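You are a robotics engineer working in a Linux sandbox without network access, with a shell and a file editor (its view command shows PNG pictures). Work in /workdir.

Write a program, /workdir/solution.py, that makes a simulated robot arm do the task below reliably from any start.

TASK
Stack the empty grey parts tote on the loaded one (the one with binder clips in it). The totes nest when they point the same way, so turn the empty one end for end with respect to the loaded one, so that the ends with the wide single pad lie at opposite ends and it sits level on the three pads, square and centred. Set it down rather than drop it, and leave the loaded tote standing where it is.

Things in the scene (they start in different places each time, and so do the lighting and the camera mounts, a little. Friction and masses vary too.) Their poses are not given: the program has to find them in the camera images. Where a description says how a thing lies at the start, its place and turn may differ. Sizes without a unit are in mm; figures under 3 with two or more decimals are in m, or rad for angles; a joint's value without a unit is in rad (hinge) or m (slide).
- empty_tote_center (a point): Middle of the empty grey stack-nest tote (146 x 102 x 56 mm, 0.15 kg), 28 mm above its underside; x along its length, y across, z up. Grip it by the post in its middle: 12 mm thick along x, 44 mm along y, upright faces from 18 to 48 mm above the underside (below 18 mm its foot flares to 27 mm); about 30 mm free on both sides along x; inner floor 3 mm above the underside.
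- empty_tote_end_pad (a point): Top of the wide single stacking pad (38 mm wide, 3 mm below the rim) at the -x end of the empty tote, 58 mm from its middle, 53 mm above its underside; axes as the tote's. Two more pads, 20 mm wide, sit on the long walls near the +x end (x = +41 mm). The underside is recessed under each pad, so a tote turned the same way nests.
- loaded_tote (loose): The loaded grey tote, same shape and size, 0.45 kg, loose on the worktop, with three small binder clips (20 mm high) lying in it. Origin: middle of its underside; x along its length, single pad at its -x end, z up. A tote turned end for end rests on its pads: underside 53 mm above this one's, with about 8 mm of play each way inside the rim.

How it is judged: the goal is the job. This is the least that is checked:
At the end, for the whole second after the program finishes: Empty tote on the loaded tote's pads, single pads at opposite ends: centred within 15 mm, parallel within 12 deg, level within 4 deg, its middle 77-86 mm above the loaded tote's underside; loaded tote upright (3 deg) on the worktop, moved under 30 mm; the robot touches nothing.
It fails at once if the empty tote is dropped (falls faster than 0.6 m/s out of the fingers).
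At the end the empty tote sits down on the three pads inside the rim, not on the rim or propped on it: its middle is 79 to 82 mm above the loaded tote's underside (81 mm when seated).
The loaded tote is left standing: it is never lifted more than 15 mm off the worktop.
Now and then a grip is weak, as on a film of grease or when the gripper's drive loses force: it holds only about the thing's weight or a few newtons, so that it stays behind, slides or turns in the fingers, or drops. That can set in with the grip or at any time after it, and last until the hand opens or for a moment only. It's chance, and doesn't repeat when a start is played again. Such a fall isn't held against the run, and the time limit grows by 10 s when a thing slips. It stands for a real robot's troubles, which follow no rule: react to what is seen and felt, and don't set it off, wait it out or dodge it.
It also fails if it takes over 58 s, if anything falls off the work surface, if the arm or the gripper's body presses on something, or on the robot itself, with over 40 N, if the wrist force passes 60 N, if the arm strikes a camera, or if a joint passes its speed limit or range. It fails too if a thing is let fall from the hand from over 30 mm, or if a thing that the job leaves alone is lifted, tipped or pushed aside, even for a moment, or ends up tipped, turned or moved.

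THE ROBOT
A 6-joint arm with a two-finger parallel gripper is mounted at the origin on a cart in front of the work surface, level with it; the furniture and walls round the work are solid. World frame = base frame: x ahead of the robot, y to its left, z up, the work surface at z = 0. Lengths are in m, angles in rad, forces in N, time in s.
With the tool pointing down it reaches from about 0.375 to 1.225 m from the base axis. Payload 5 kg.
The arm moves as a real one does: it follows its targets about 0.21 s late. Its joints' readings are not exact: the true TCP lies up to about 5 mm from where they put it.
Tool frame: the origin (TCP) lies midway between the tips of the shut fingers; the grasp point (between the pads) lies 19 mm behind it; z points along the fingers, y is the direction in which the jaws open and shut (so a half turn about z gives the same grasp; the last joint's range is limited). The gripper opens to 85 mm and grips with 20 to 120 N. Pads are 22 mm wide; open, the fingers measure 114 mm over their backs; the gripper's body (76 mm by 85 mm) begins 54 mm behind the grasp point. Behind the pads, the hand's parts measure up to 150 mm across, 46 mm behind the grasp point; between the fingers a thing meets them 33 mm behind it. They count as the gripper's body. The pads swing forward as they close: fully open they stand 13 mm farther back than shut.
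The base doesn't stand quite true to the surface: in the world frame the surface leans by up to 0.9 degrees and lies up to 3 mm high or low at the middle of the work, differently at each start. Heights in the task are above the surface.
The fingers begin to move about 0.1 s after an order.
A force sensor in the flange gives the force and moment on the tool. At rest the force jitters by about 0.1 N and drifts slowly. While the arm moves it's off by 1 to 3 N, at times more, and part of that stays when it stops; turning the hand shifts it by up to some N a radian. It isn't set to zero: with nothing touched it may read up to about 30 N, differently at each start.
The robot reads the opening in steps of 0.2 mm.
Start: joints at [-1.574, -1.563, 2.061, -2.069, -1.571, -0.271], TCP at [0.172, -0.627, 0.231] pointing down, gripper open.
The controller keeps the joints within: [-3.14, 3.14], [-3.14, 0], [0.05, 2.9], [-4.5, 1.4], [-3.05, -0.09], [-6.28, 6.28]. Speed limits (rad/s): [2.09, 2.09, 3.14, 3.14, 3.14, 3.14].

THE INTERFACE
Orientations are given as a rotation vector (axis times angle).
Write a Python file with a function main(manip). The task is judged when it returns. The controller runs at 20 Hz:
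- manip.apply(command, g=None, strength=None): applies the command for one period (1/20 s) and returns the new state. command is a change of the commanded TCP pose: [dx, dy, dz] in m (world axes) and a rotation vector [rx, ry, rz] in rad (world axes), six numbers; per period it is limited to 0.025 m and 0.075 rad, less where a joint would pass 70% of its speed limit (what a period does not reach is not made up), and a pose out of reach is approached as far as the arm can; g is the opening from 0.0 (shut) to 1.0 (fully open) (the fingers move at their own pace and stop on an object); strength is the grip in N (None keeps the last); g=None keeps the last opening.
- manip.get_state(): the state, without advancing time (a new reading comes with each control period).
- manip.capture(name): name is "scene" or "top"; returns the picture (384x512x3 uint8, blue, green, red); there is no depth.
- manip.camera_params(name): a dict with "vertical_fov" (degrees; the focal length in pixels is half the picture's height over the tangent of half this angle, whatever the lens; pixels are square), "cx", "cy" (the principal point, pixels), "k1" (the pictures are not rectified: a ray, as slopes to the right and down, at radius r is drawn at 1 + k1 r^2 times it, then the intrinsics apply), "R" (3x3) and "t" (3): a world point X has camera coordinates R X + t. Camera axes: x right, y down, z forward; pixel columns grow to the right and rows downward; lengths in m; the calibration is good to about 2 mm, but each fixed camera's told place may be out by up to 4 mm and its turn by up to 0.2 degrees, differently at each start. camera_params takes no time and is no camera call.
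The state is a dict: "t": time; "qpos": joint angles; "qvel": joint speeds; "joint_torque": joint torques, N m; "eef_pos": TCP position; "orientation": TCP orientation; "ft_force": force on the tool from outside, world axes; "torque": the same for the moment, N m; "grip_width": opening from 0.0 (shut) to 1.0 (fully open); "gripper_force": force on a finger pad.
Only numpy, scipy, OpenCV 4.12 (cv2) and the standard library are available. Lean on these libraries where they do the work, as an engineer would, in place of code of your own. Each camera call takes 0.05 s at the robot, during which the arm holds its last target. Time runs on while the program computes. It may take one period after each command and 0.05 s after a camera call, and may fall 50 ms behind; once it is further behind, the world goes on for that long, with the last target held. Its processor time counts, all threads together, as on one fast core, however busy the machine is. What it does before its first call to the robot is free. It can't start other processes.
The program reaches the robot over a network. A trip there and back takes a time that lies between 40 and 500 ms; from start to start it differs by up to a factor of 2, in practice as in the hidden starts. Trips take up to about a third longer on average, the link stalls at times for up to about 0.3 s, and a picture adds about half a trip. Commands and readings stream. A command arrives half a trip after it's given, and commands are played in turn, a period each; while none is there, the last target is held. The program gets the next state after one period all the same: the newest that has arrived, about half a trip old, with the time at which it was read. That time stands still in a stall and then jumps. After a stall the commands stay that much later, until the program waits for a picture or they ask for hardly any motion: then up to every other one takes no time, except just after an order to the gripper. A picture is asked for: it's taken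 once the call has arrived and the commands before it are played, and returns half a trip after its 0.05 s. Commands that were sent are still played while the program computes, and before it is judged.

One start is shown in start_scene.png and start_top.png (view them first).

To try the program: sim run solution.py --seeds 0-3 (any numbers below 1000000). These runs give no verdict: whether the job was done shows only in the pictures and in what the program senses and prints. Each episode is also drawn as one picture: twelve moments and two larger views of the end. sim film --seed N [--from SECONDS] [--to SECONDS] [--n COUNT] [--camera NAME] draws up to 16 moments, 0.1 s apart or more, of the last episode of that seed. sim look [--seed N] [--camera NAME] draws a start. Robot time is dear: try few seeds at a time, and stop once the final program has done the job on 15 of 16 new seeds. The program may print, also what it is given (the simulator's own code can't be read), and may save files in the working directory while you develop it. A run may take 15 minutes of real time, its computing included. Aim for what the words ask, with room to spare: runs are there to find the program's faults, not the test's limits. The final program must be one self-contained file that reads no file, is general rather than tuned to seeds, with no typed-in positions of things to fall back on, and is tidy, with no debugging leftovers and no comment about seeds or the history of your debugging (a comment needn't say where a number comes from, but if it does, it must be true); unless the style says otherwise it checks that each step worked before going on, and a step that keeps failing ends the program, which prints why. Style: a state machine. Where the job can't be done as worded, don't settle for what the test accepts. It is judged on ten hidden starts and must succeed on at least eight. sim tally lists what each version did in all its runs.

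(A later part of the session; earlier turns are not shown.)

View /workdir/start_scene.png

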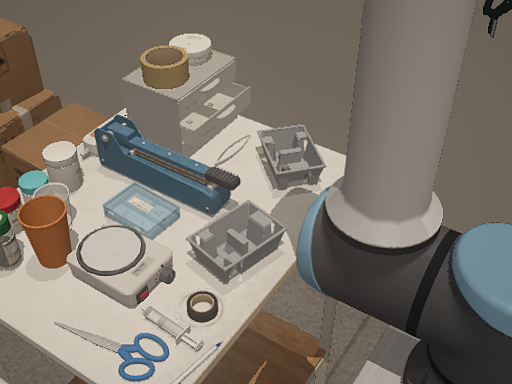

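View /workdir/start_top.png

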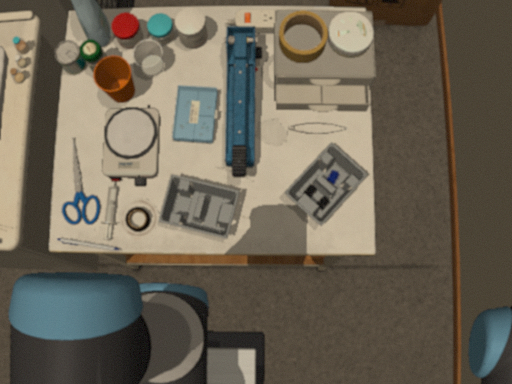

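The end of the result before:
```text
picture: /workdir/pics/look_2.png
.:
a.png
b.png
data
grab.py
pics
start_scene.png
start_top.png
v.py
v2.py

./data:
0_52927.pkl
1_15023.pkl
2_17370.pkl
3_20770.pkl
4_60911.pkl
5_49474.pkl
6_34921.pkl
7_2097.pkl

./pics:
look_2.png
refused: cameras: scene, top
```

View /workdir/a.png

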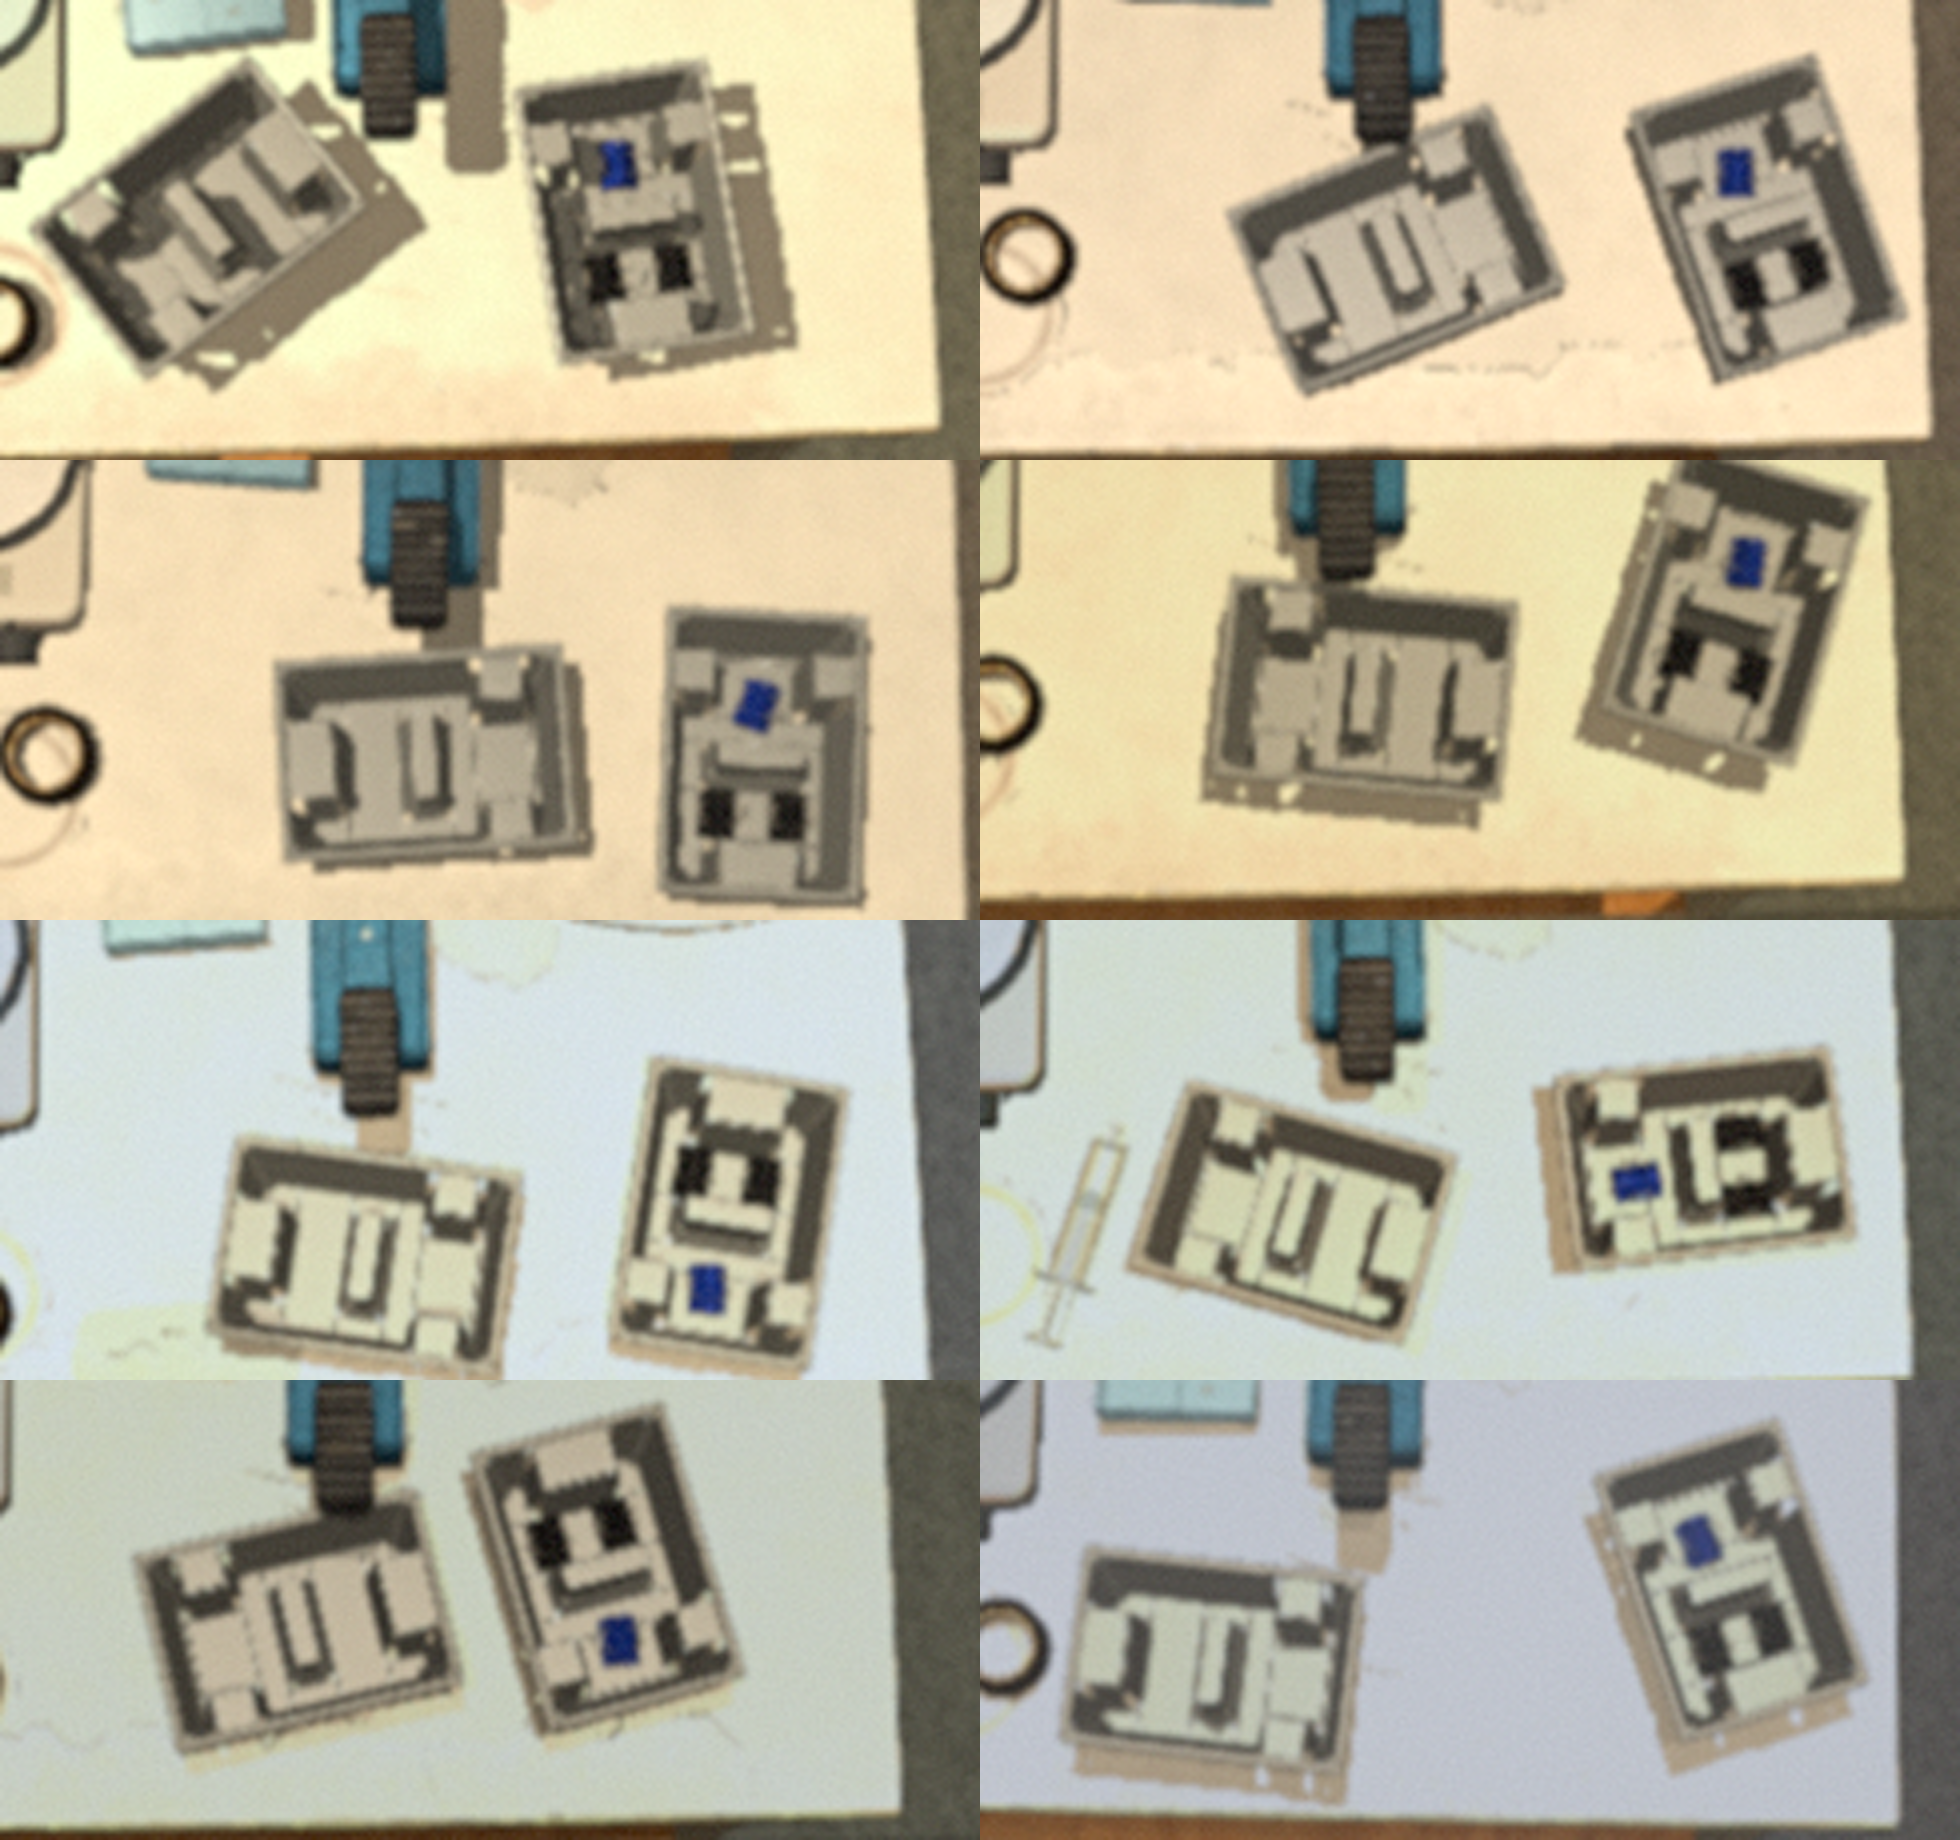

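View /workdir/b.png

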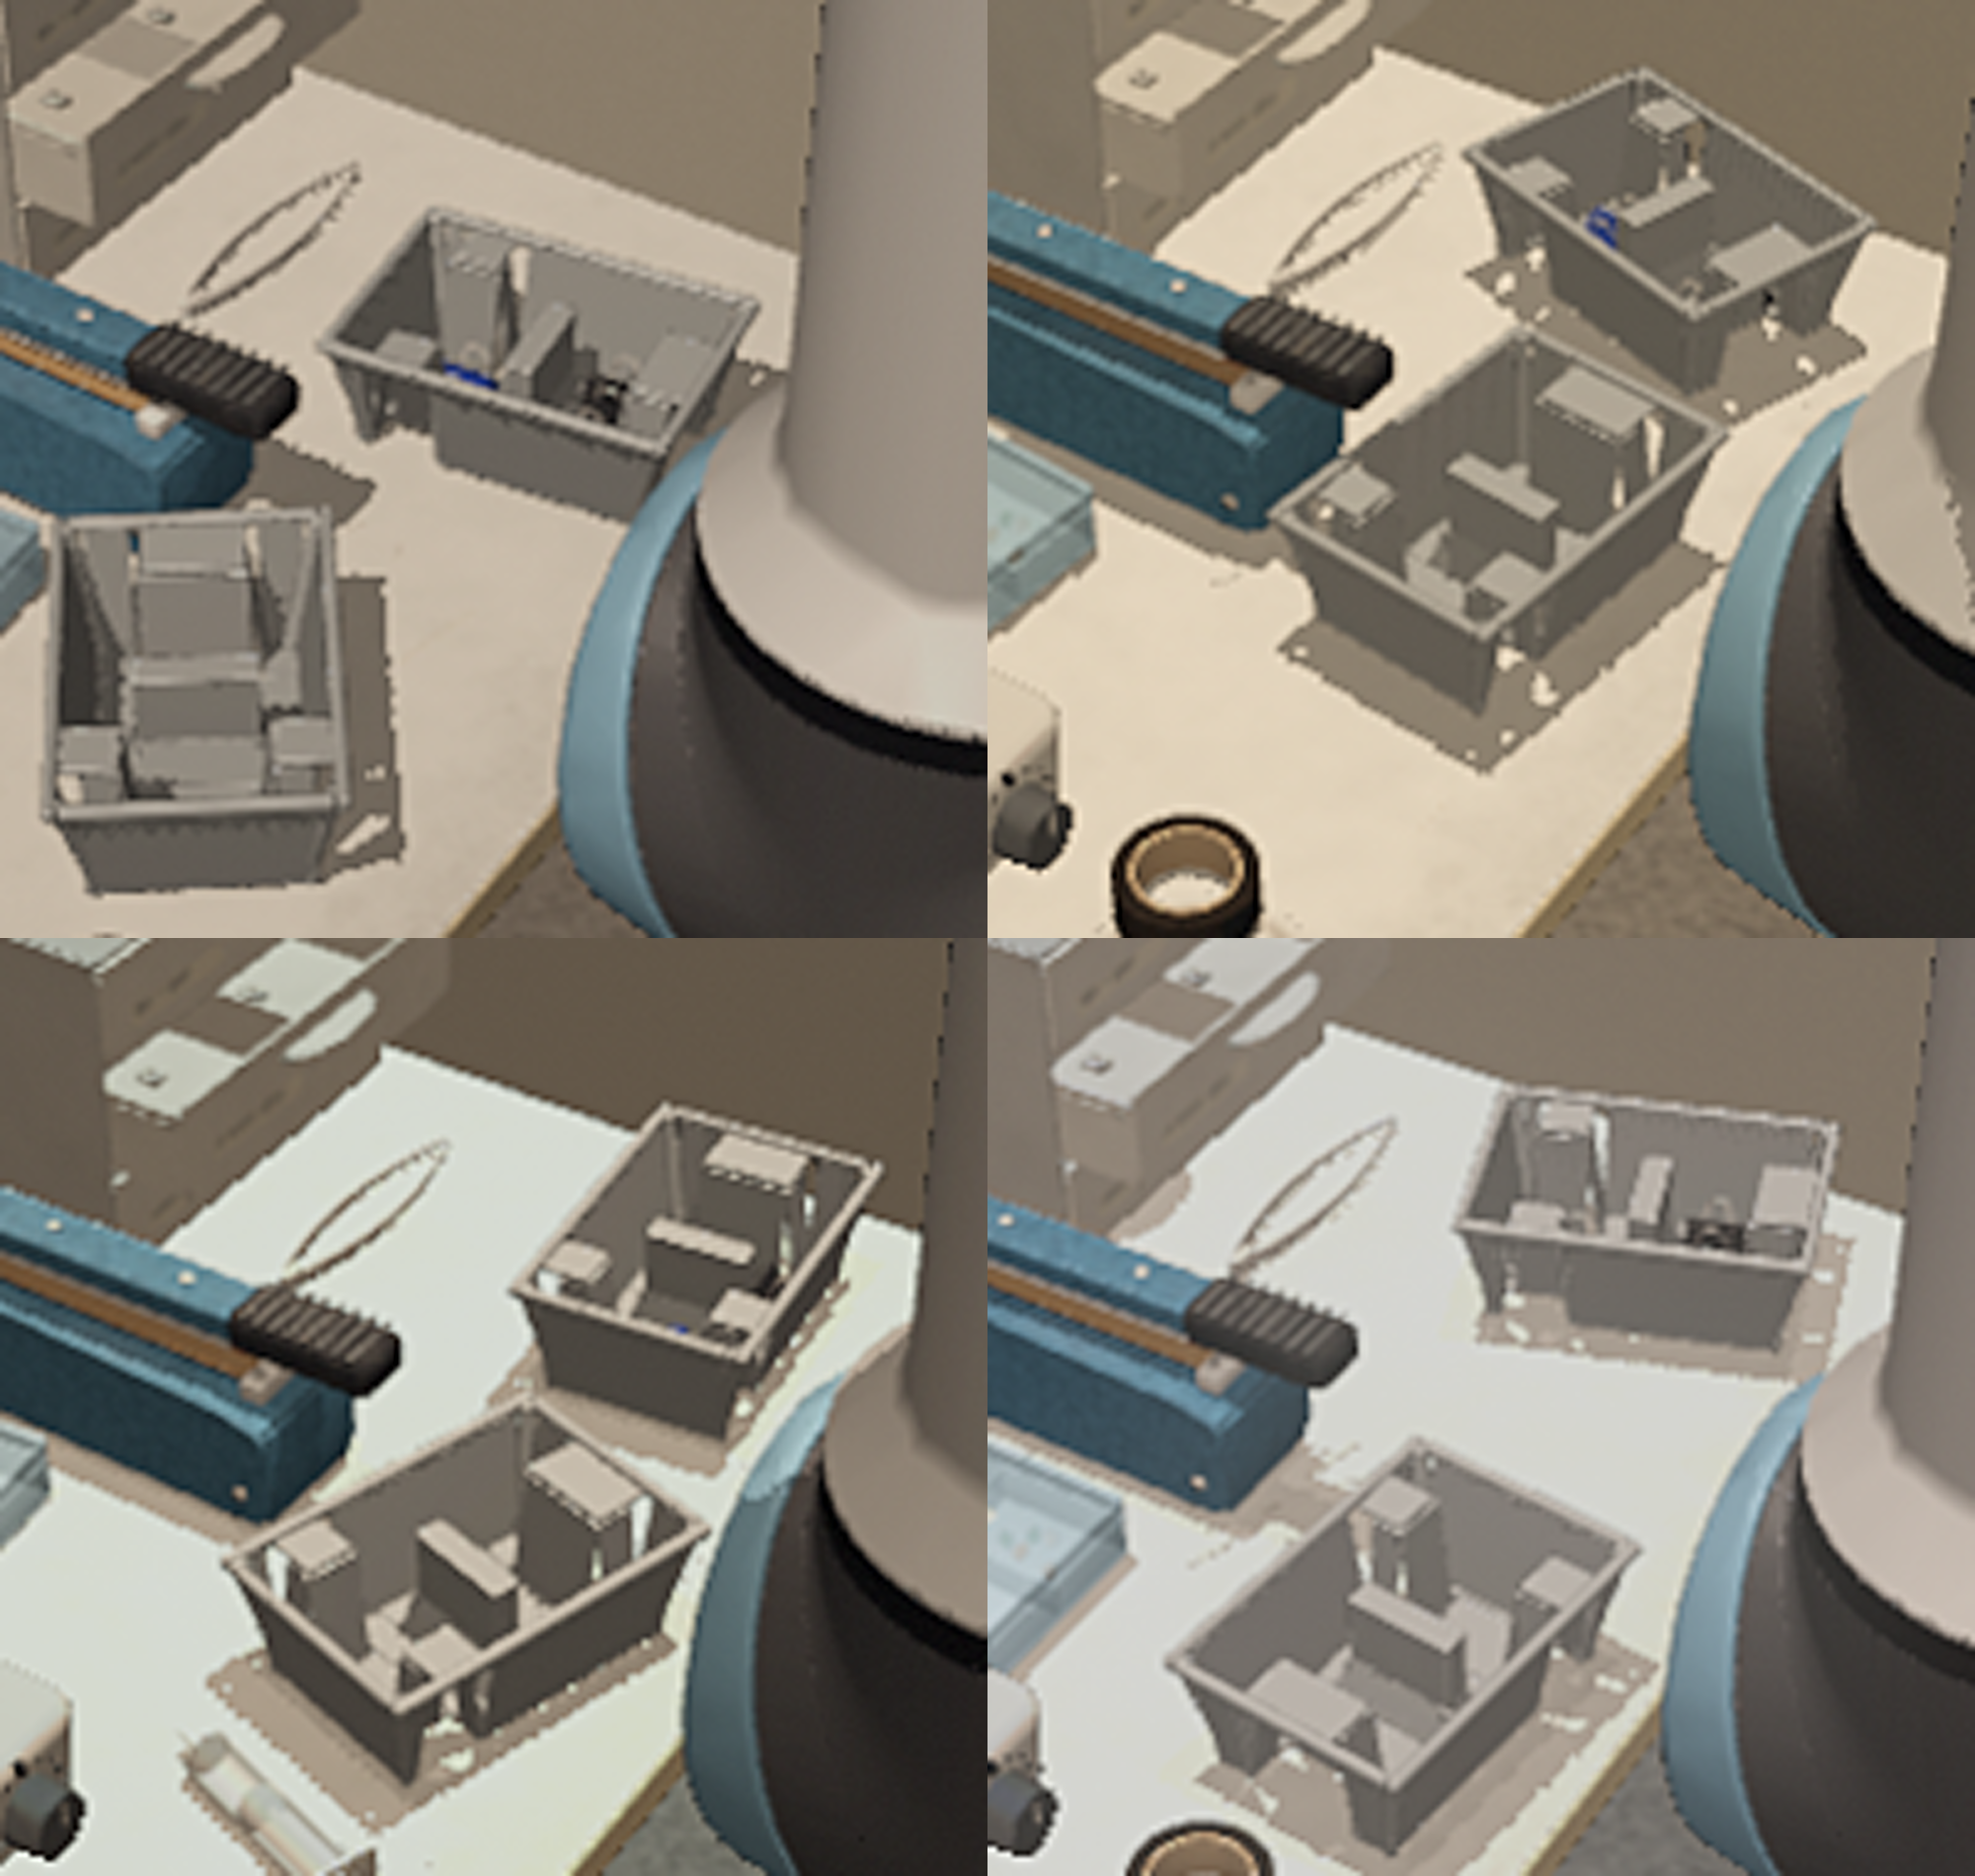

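```bash
cd /workdir; cat > vis.py <<'E'
import numpy as np, cv2
from scipy.spatial.transform import Rotation as Rot
G=dict(rw=3.5,rh=3.,ox=71.,oy=49.,bx=62.,by=40.,fx=60.,fy=38.,ex=47.,exb=44.,ex0=69.,ey=19.,sx0=31.,sx1=51.,sy=28.,syb=25.,sy0=47.,foot=13.5)
def rect(x0,x1,y0,y1,z): return np.array([[x0,y0,z],[x1,y0,z],[x1,y1,z],[x0,y1,z]],float)
def sides(lo,hi): return [np.array([lo[i],lo[(i+1)%4],hi[(i+1)%4],hi[i]]) for i in range(4)]
def build(G):
    g=type('g',(),G); c=lambda x,y,z:rect(-x,x,-y,y,z)
    F=[]
    def add(qs,cls,layer):
        for i,q in enumerate(qs): F.append((q,cls if np.isscalar(cls) else cls[i],layer))
    rin=c(73-g.rw,51-g.rw,56); rout=c(73,51,56); fl=c(g.fx,g.fy,3)
    add([fl],2,0)
    add([q[::-1] for q in sides(fl,rin)],[3,4,5,6],0)
    up=[7,8,9,10]
    s=sides(c(g.foot,22,3),c(6,22,18)); add(s,[7,11,9,12],1)
    for lo,hi in ((c(6,22,18),c(6,22,48)),(rect(-g.fx,-g.exb,-g.ey,g.ey,3),rect(-g.ex0,-g.ex,-g.ey,g.ey,53)),
        (rect(g.sx0,g.sx1,g.syb,g.fy,3),rect(g.sx0,g.sx1,g.sy,g.sy0,53)),(rect(g.sx0,g.sx1,-g.fy,-g.syb,3),rect(g.sx0,g.sx1,-g.sy0,-g.sy,53))):
        add(sides(lo,hi),up,2); add([hi],1,3)
    add(sides(c(g.bx,g.by,0),c(g.ox,g.oy,56-g.rh)),[13,14,15,16],4)
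    add(sides(c(73,51,56-g.rh),rout),up,5)
    add(sides(rout,rin),1,6)
    Q=np.array([f[0] for f in F])/1000
    N=np.cross(Q[:,2]-Q[:,0],Q[:,3]-Q[:,1]); N/=np.linalg.norm(N,axis=1)[:,None]
    return Q,N,np.array([f[1] for f in F]),np.array([f[2] for f in F])
M=build(G)
class Cam:
    def __init__(s,p,blur):
        s.f=192/np.tan(np.radians(p['vertical_fov'])/2); s.c=np.array([p['cx'],p['cy']]); s.k=p['k1']; s.R=p['R']; s.t=p['t']; s.o=-s.R.T@s.t; s.blur=blur
    def project(s,X):
        Y=X@s.R.T+s.t; u=Y[...,:2]/Y[...,2:]
        return u*(1+s.k*(u*u).sum(-1,keepdims=True))*s.f+s.c
    def ray(s,px):
        K=np.array([[s.f,0,s.c[0]],[0,s.f,s.c[1]],[0,0,1]])
        u=cv2.undistortPoints(np.array(px,float).reshape(-1,1,2),K,np.array([s.k,0,0,0]))[0,0]
        return s.R.T@np.r_[u,1]
    def at(s,px,z):
        d=s.ray(px); return s.o+d*(z-s.o[2])/d[2]
SS=4
def labels(cam,R,p,box,M):
    Q,N,C,L=M
    eye=(cam.o-p)@R; v=eye-Q.mean(1)
    vis=np.flatnonzero((v*N).sum(1)>0)
    vis=vis[np.lexsort((-np.linalg.norm(v[vis],axis=1),L[vis]))]
    px=(cam.project(Q[vis]@R.T+p)-box[:2]+.5)*SS-.5
    im=np.zeros((box[3]*SS,box[2]*SS),np.uint8)
    for q,c in zip(np.round(px*16).astype(np.int32),C[vis].tolist()): cv2.fillConvexPoly(im,q,c,cv2.LINE_8,4)
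    return im
def down(im,box,blur):
    return cv2.GaussianBlur(cv2.resize(im,tuple(box[2:]),interpolation=cv2.INTER_AREA).astype(np.float32),(0,0),blur)
def step(R,p,d):
    c=np.array([0,0,.05]); R2=Rot.from_rotvec(d[3:]).as_matrix()@R
    return R2,p+R@c-R2@c+d[:3]
def roi(cam,R,p):
    px=cam.project(M[0].reshape(-1,3)@R.T+p)
    lo=np.clip(px.min(0)-8,0,[500,372]).astype(int); hi=np.clip(px.max(0)+9,lo+10,[512,384]).astype(int)
    return np.r_[lo,hi-lo]
def compare(cam,img,R,p,M,extra=0.,box=None):
    if box is None: box=roi(cam,R,p)
    I=img[box[1]:box[1]+box[3],box[0]:box[0]+box[2]]
    if extra: I=cv2.GaussianBlur(I,(0,0),extra)
    b=np.hypot(cam.blur,extra)
    lab=labels(cam,R,p,box,M)
    cl=np.unique(lab[::3,::3]); cl=cl[cl>0]
    A=np.stack([down(cv2.compare(lab,int(c),cv2.CMP_EQ),box,b)/255 for c in cl],-1)
    cov=A.sum(-1)
    out=(cov<.03).astype(np.float32)
    bg=cv2.GaussianBlur(I*out,(0,0),1+b)/(cv2.GaussianBlur(out,(0,0),1+b)+1e-6)
    m=cov>.3
    a=A[m]; y=(I-bg*(1-cov))[m]; w0=cov[m]**2; w=w0; mu=np.median(I[m]); sc=.08*mu
    for _ in range(3):
        s=np.linalg.solve((a.T*w)@a+.5*np.eye(len(cl)),(a.T*w)@y+.5*mu)
        r=y-a@s; w=w0/(1+(r/sc)**2)
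    lut=np.zeros(256,np.float32); lut[cl]=s
    return dict(box=box,I=I,m=m,r=r/sc,w=w,w0=w0,lut=lut,bg=bg,b=b,sc=sc,cov=cov,syn=A@s+bg*(1-cov),cost=(w0*np.log1p((r/sc)**2)).sum()/w0.sum())
def synth(cam,R,p,M,c):
    lab=labels(cam,R,p,c['box'],M)
    a=down(cv2.LUT(lab,np.clip(c['lut'],0,255).astype(np.uint8)),c['box'],c['b']); b=down(cv2.compare(lab,0,cv2.CMP_EQ),c['box'],c['b'])/255
    return (a+b*c['bg'])[c['m']]/c['sc']
H=np.array([.001]*3+[.02]*3)
def refine(views,R,p,dofs,M=M,sched=(2,2,1,1,0,0,0,0)):
    for e in sched:
        Js=[];rs=[]
        for cam,img in views:
            c=compare(cam,img,R,p,M,e); sw=np.sqrt(c['w'])
            J=np.stack([(synth(cam,*step(R,p,np.eye(6)[k]*H),M,c)-synth(cam,*step(R,p,-np.eye(6)[k]*H),M,c))/2 for k in dofs],1)
            Js.append(J*sw[:,None]); rs.append(c['r']*sw)
        d=np.zeros(6); d[dofs]=np.linalg.lstsq(np.vstack(Js),np.concatenate(rs),rcond=None)[0]*1.3
        R,p=step(R,p,d*H)
    return R,p,[compare(cam,img,R,p,M)['cost'] for cam,img in views]
def gray(ims): return np.mean(ims,0).mean(-1).astype(np.float32)
def Rz(a): return Rot.from_euler('z',a).as_matrix()
def yaw(R): return np.arctan2(R[1,0],R[0,0])
RES=.002
def template(a):
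    n=47; u=(np.arange(2*n+1)-n)*RES*1000
    X,Y=np.meshgrid(u,u,indexing='ij'); x=np.cos(a)*X+np.sin(a)*Y; y=np.abs(-np.sin(a)*X+np.cos(a)*Y)
    inside=np.minimum(73-abs(x),51-y)
    pads=((x<-47)&(y<19))|((abs(x-41)<10)&(y>28))
    bright=(inside>0)&((inside<3.5)|pads|((abs(x)<6)&(y<22)))
    dark=(inside>3.5)&(inside<12)&~pads
    return (bright/bright.sum()-dark/dark.sum()).astype(np.float32)
def coarse(cam,img,z=.056,k=6):
    xs=np.arange(.25,.85,RES); ys=np.arange(-.55,.35,RES)
    X,Y=np.meshgrid(xs,ys,indexing='ij'); px=cam.project(np.stack([X,Y,X*0+z],-1)).astype(np.float32)
    o=np.log(cv2.remap(img,px,None,cv2.INTER_LINEAR,borderMode=cv2.BORDER_REPLICATE)+10)
    o=np.clip(o-cv2.GaussianBlur(o,(0,0),3),-.15,.15)
    an=np.radians(np.arange(0,360,5))
    S=np.stack([cv2.filter2D(o,-1,template(a)) for a in an]); B=S.max(0); A=S.argmax(0); out=[]
    for _ in range(k):
        i,j=np.unravel_index(B.argmax(),B.shape); out.append((B[i,j],xs[i],ys[j],an[A[i,j]],S[(A[i,j]+36)%72,i-3:i+4,j-3:j+4].max())); cv2.circle(B,(int(j),int(i)),20,-1,-1)
    return out
E
cat > t1.py <<'E'
from vis import *
import pickle,glob,time
cv2.setNumThreads(1); np.set_printoptions(precision=3,suppress=True,linewidth=150)
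D=[pickle.load(open(f,'rb')) for f in sorted(glob.glob('data/*.pkl'))]
rows=[];P=[]
for d in D:
    top=(Cam(d['top_p'],.9),gray(d['top'])); sc=(Cam(d['scene_p'],.5),gray(d['scene']))
    t=time.time(); C=coarse(*top); print(time.time()-t, np.array(C)[:,[0,4]].ravel())
    row=[];pp=[]
    for s,x,y,a,_ in sorted(C[:2],key=lambda c:-c[2]):
        t=time.time()
        R,p,c=refine([top],Rz(a),np.array([x,y,0]),[0,1,5]); t=time.time()-t
        R2,p2,c2=refine([sc],R,p,[0,1,5],sched=(3,3,2,2,1,1,0,0,0,0))
        print('  ',p*1000,np.degrees(yaw(R)).round(1),np.array(c+c2),'scene-top',(p2-p)*1000,np.degrees(yaw(R2@R.T)).round(1),round(t,2))
        pp.append(((R,p),(R2,p2)))
        for v,(r,q) in ((top,(R,p)),(sc,(R2,p2))):
            u=v[0].project(q+[0,0,.03]).astype(int); c=compare(*v,r,q,M,box=np.r_[u-55,110,110])
            row+=[c['I'],c['syn']]
    rows.append(np.hstack(row));P.append(pp)
pickle.dump(P,open('P.pkl','wb'))
cv2.imwrite('a.png',cv2.resize(np.vstack(rows),None,fx=2.2,fy=2.2,interpolation=cv2.INTER_CUBIC)*1.2)
E
OMP_NUM_THREADS=1 python3 t1.py
```

View /workdir/a.png

```text
0.5778722763061523 [0.142 0.068 0.133 0.064 0.121 0.071 0.093 0.058 0.093 0.038 0.092 0.038]
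   [465.221 -25.317   0.   ] 126.9 [1.339 0.939] scene-top [-7.258  6.204  0.   ] -0.2 0.07
   [ 461.286 -247.764    0.   ] 7.4 [1.333 0.923] scene-top [-7.694 10.383  0.   ] 0.1 0.06
0.5314826965332031 [0.141 0.082 0.13  0.059 0.097 0.064 0.087 0.056 0.084 0.041 0.079 0.06 ]
   [ 441.863 -133.94     0.   ] -68.4 [0.743 0.864] scene-top [2.266 4.728 0.   ] 0.2 0.06
   [ 456.569 -323.506    0.   ] 17.2 [1.273 0.833] scene-top [1.551 4.643 0.   ] -0.8 0.06
0.5051815509796143 [0.14  0.063 0.125 0.071 0.109 0.073 0.102 0.049 0.094 0.053 0.087 0.043]
   [ 439.101 -127.853    0.   ] -86.4 [0.735 0.572] scene-top [-6.733 -2.741  0.   ] 0.2 0.05
   [ 439.59  -297.935    0.   ] -2.9 [1.134 0.734] scene-top [-8.443 -0.593  0.   ] 0.1 0.05
0.5950057506561279 [0.163 0.075 0.125 0.061 0.109 0.074 0.096 0.088 0.087 0.081 0.086 0.06 ]
   [ 440.935 -127.993    0.   ] 83.8 [0.791 0.844] scene-top [ 5.278 -0.578  0.   ] -0.3 0.06
   [ 481.697 -314.688    0.   ] -18.1 [1.291 0.864] scene-top [4.318 0.507 0.   ] 0.3 0.07
0.5623335838317871 [0.154 0.098 0.15  0.085 0.098 0.068 0.088 0.082 0.086 0.036 0.082 0.034]
   [ 425.291 -118.289    0.   ] -100.1 [0.897 0.782] scene-top [ 7.55  -4.861  0.   ] 0.9 0.06
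   [ 440.945 -301.713    0.   ] 168.4 [1.391 0.792] scene-top [ 8.813 -5.712  0.   ] 0.8 0.06
0.5386581420898438 [0.145 0.065 0.143 0.093 0.108 0.073 0.097 0.059 0.094 0.06  0.083 0.023]
   [431.236 -87.145   0.   ] 73.1 [0.765 1.165] scene-top [ 6.674 -0.034  0.   ] -0.3 0.06
   [ 454.848 -296.638    0.   ] 95.5 [1.466 1.173] scene-top [6.503 1.412 0.   ] -0.0 0.05
0.5366582870483398 [0.141 0.082 0.13  0.08  0.116 0.072 0.103 0.075 0.088 0.032 0.087 0.074]
   [ 445.014 -100.689    0.   ] 103.2 [0.881 0.953] scene-top [-3.846  0.489  0.   ] -0.4 0.06
   [ 470.061 -254.715   -0.   ] -165.3 [1.528 1.322] scene-top [-4.944  2.546  0.   ] -0.4 0.06
0.5179908275604248 [0.14  0.071 0.14  0.051 0.097 0.057 0.086 0.063 0.086 0.04  0.082 0.03 ]
   [421.448 -52.034   0.   ] -95.6 [0.813 0.744] scene-top [ 5.771 -2.212  0.   ] 0.4 0.05
   [ 469.206 -315.919    0.   ] 19.1 [1.116 0.706] scene-top [ 4.422 -2.42   0.   ] 0.3 0.05
[ WARN:0@6.982] global loadsave.cpp:1063 imwrite_ Unsupported depth image for selected encoder is fallbacked to CV_8U.
```

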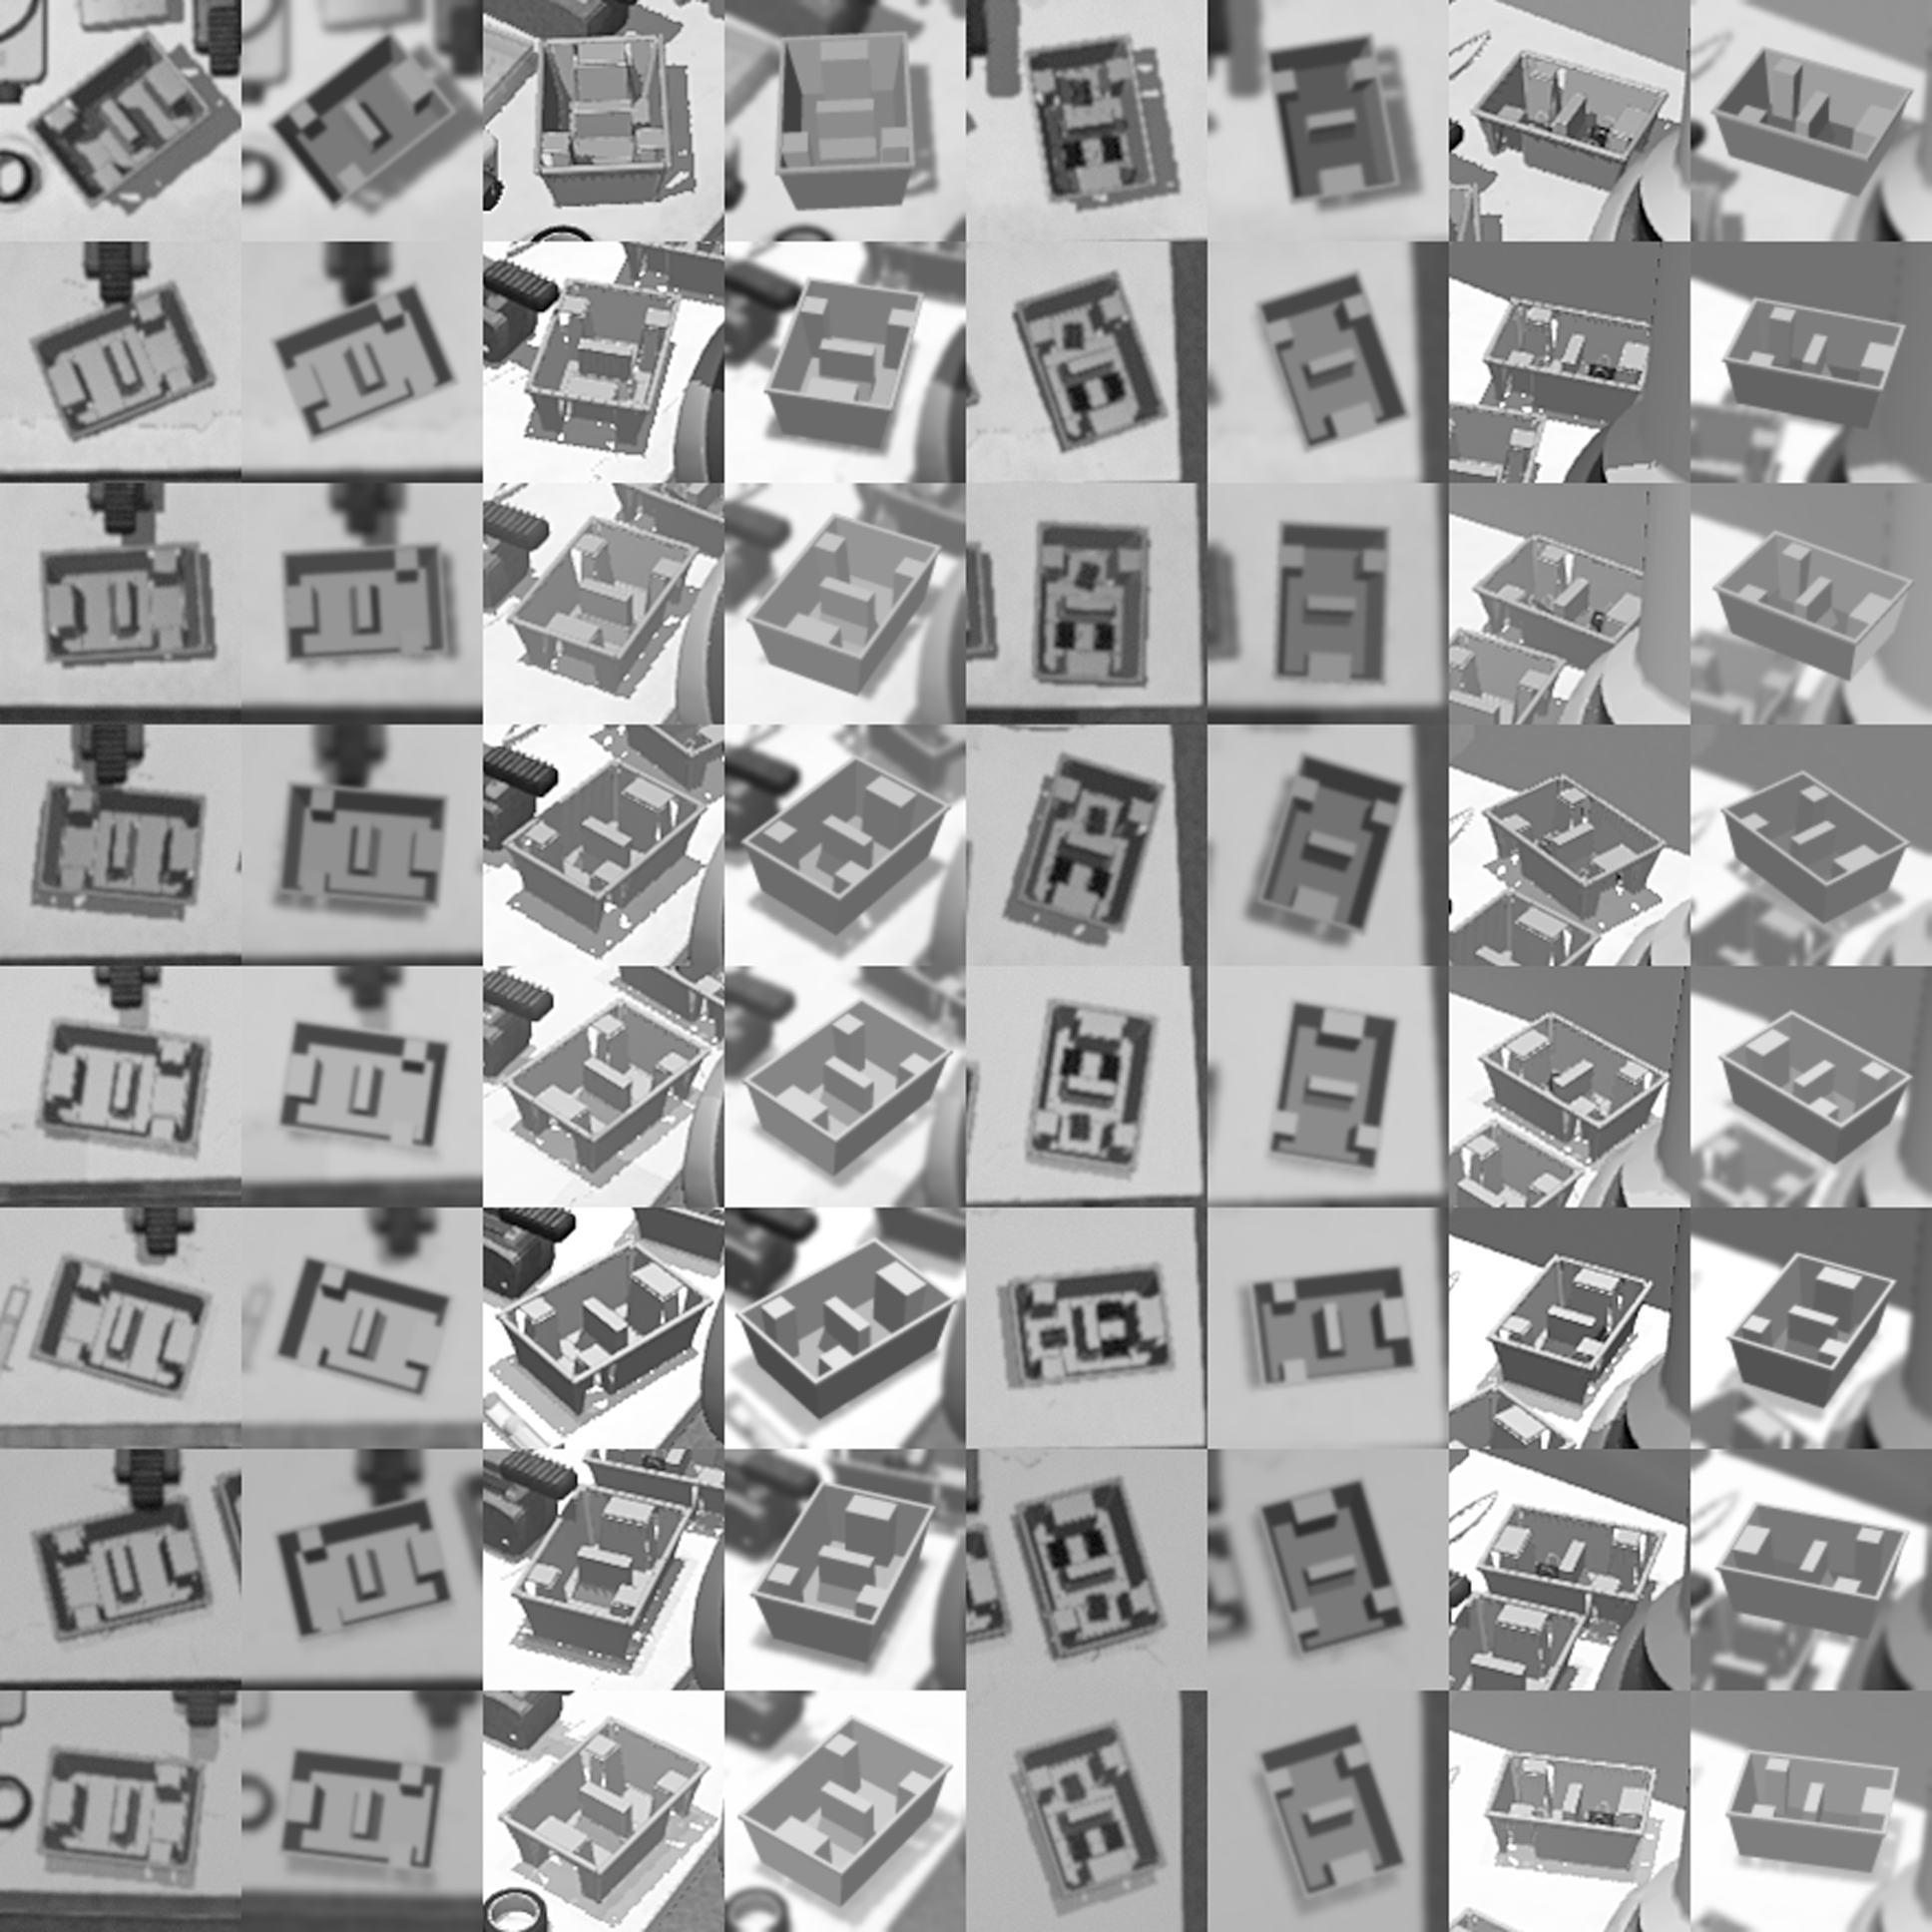

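```bash
cd /workdir; cat > t2.py <<'E'
from vis import *
import pickle,glob,time
cv2.setNumThreads(1); np.set_printoptions(precision=3,suppress=True,linewidth=150)
D=[pickle.load(open(f,'rb')) for f in sorted(glob.glob('data/*.pkl'))]
P=pickle.load(open('P.pkl','rb'))
V=[]
for d,pp in zip(D,P):
    top=(Cam(d['top_p'],.9),gray(d['top'])); sc=(Cam(d['scene_p'],.5),gray(d['scene']))
    V+=[[top,pp[0][0]],[sc,pp[0][1]],[sc,pp[1][1]]]
def cost(G):
    M=build(G); return np.mean([compare(*v,*q,M)['cost'] for v,q in V])
g=dict(G); best=cost(g); print(best)
for it in range(4):
    for k in g:
        for s in (1,-1):
            while True:
                h=dict(g); h[k]+=s*(1 if it<2 else .5); c=cost(h)
                if c<best-1e-4: g,best=h,c
                else: break
    M=build(g)
    for e in V: e[1]=refine([e[0]],*e[1],[0,1,5],M,(0,0))[:2]
    best=cost(g); print(best,g)
for b in (.3,.5,.7,.9,1.1):
    for v,_ in V: v[0].blur=b
    print(b,[np.mean([compare(*v,*q,M)['cost'] for v,q in V[i::3]]) for i in range(3)])
E
OMP_NUM_THREADS=1 python3 t2.py
cat > v3.py <<'E'
import pickle,glob,cv2,numpy as np
D=[pickle.load(open(f,'rb')) for f in sorted(glob.glob('data/*.pkl'))]
d=D[2]
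cv2.imwrite('a.png',np.hstack([cv2.resize(d['top'][0][0:256,150:400],None,fx=4,fy=4,interpolation=cv2.INTER_CUBIC),cv2.resize(d['scene'][0][30:286,70:320],None,fx=4,fy=4,interpolation=cv2.INTER_CUBIC)]))
E
python3 v3.py
```

View /workdir/a.png

```text
0.882256500677567
0.6619631286749594 {'rw': 4.5, 'rh': 2.0, 'ox': 67.0, 'oy': 45.0, 'bx': 58.0, 'by': 37.0, 'fx': 58.0, 'fy': 37.0, 'ex': 45.0, 'exb': 38.0, 'ex0': 67.0, 'ey': 19.0, 'sx0': 30.0, 'sx1': 52.0, 'sy': 26.0, 'syb': 20.0, 'sy0': 46.0, 'foot': 12.5}
0.6568403374989294 {'rw': 4.5, 'rh': 2.0, 'ox': 67.0, 'oy': 45.0, 'bx': 56.0, 'by': 36.0, 'fx': 57.0, 'fy': 37.0, 'ex': 45.0, 'exb': 38.0, 'ex0': 67.0, 'ey': 19.0, 'sx0': 30.0, 'sx1': 52.0, 'sy': 26.0, 'syb': 20.0, 'sy0': 46.0, 'foot': 12.5}
0.6496218967321257 {'rw': 4.5, 'rh': 1.5, 'ox': 67.5, 'oy': 45.5, 'bx': 55.5, 'by': 36.0, 'fx': 57.0, 'fy': 37.0, 'ex': 45.0, 'exb': 38.5, 'ex0': 67.5, 'ey': 19.5, 'sx0': 30.0, 'sx1': 51.5, 'sy': 26.0, 'syb': 19.5, 'sy0': 45.5, 'foot': 12.5}
0.6488890446795854 {'rw': 4.5, 'rh': 1.0, 'ox': 67.5, 'oy': 45.5, 'bx': 55.5, 'by': 36.0, 'fx': 57.0, 'fy': 37.0, 'ex': 45.0, 'exb': 38.5, 'ex0': 67.5, 'ey': 19.5, 'sx0': 30.0, 'sx1': 51.5, 'sy': 26.0, 'syb': 19.5, 'sy0': 45.5, 'foot': 12.5}
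0.3 [np.float64(0.8526672915241847), np.float64(0.6447231895586873), np.float64(0.7417553013885012)]
0.5 [np.float64(0.7416868671294308), np.float64(0.6219980705557215), np.float64(0.7269778125945875)]
0.7 [np.float64(0.6397169982498754), np.float64(0.6549514747879774), np.float64(0.7700374645867207)]
0.9 [np.float64(0.5976912508884474), np.float64(0.7140050030127482), np.float64(0.8292642612285668)]
1.1 [np.float64(0.5986768496536001), np.float64(0.7795293954585925), np.float64(0.8908665648405749)]
```

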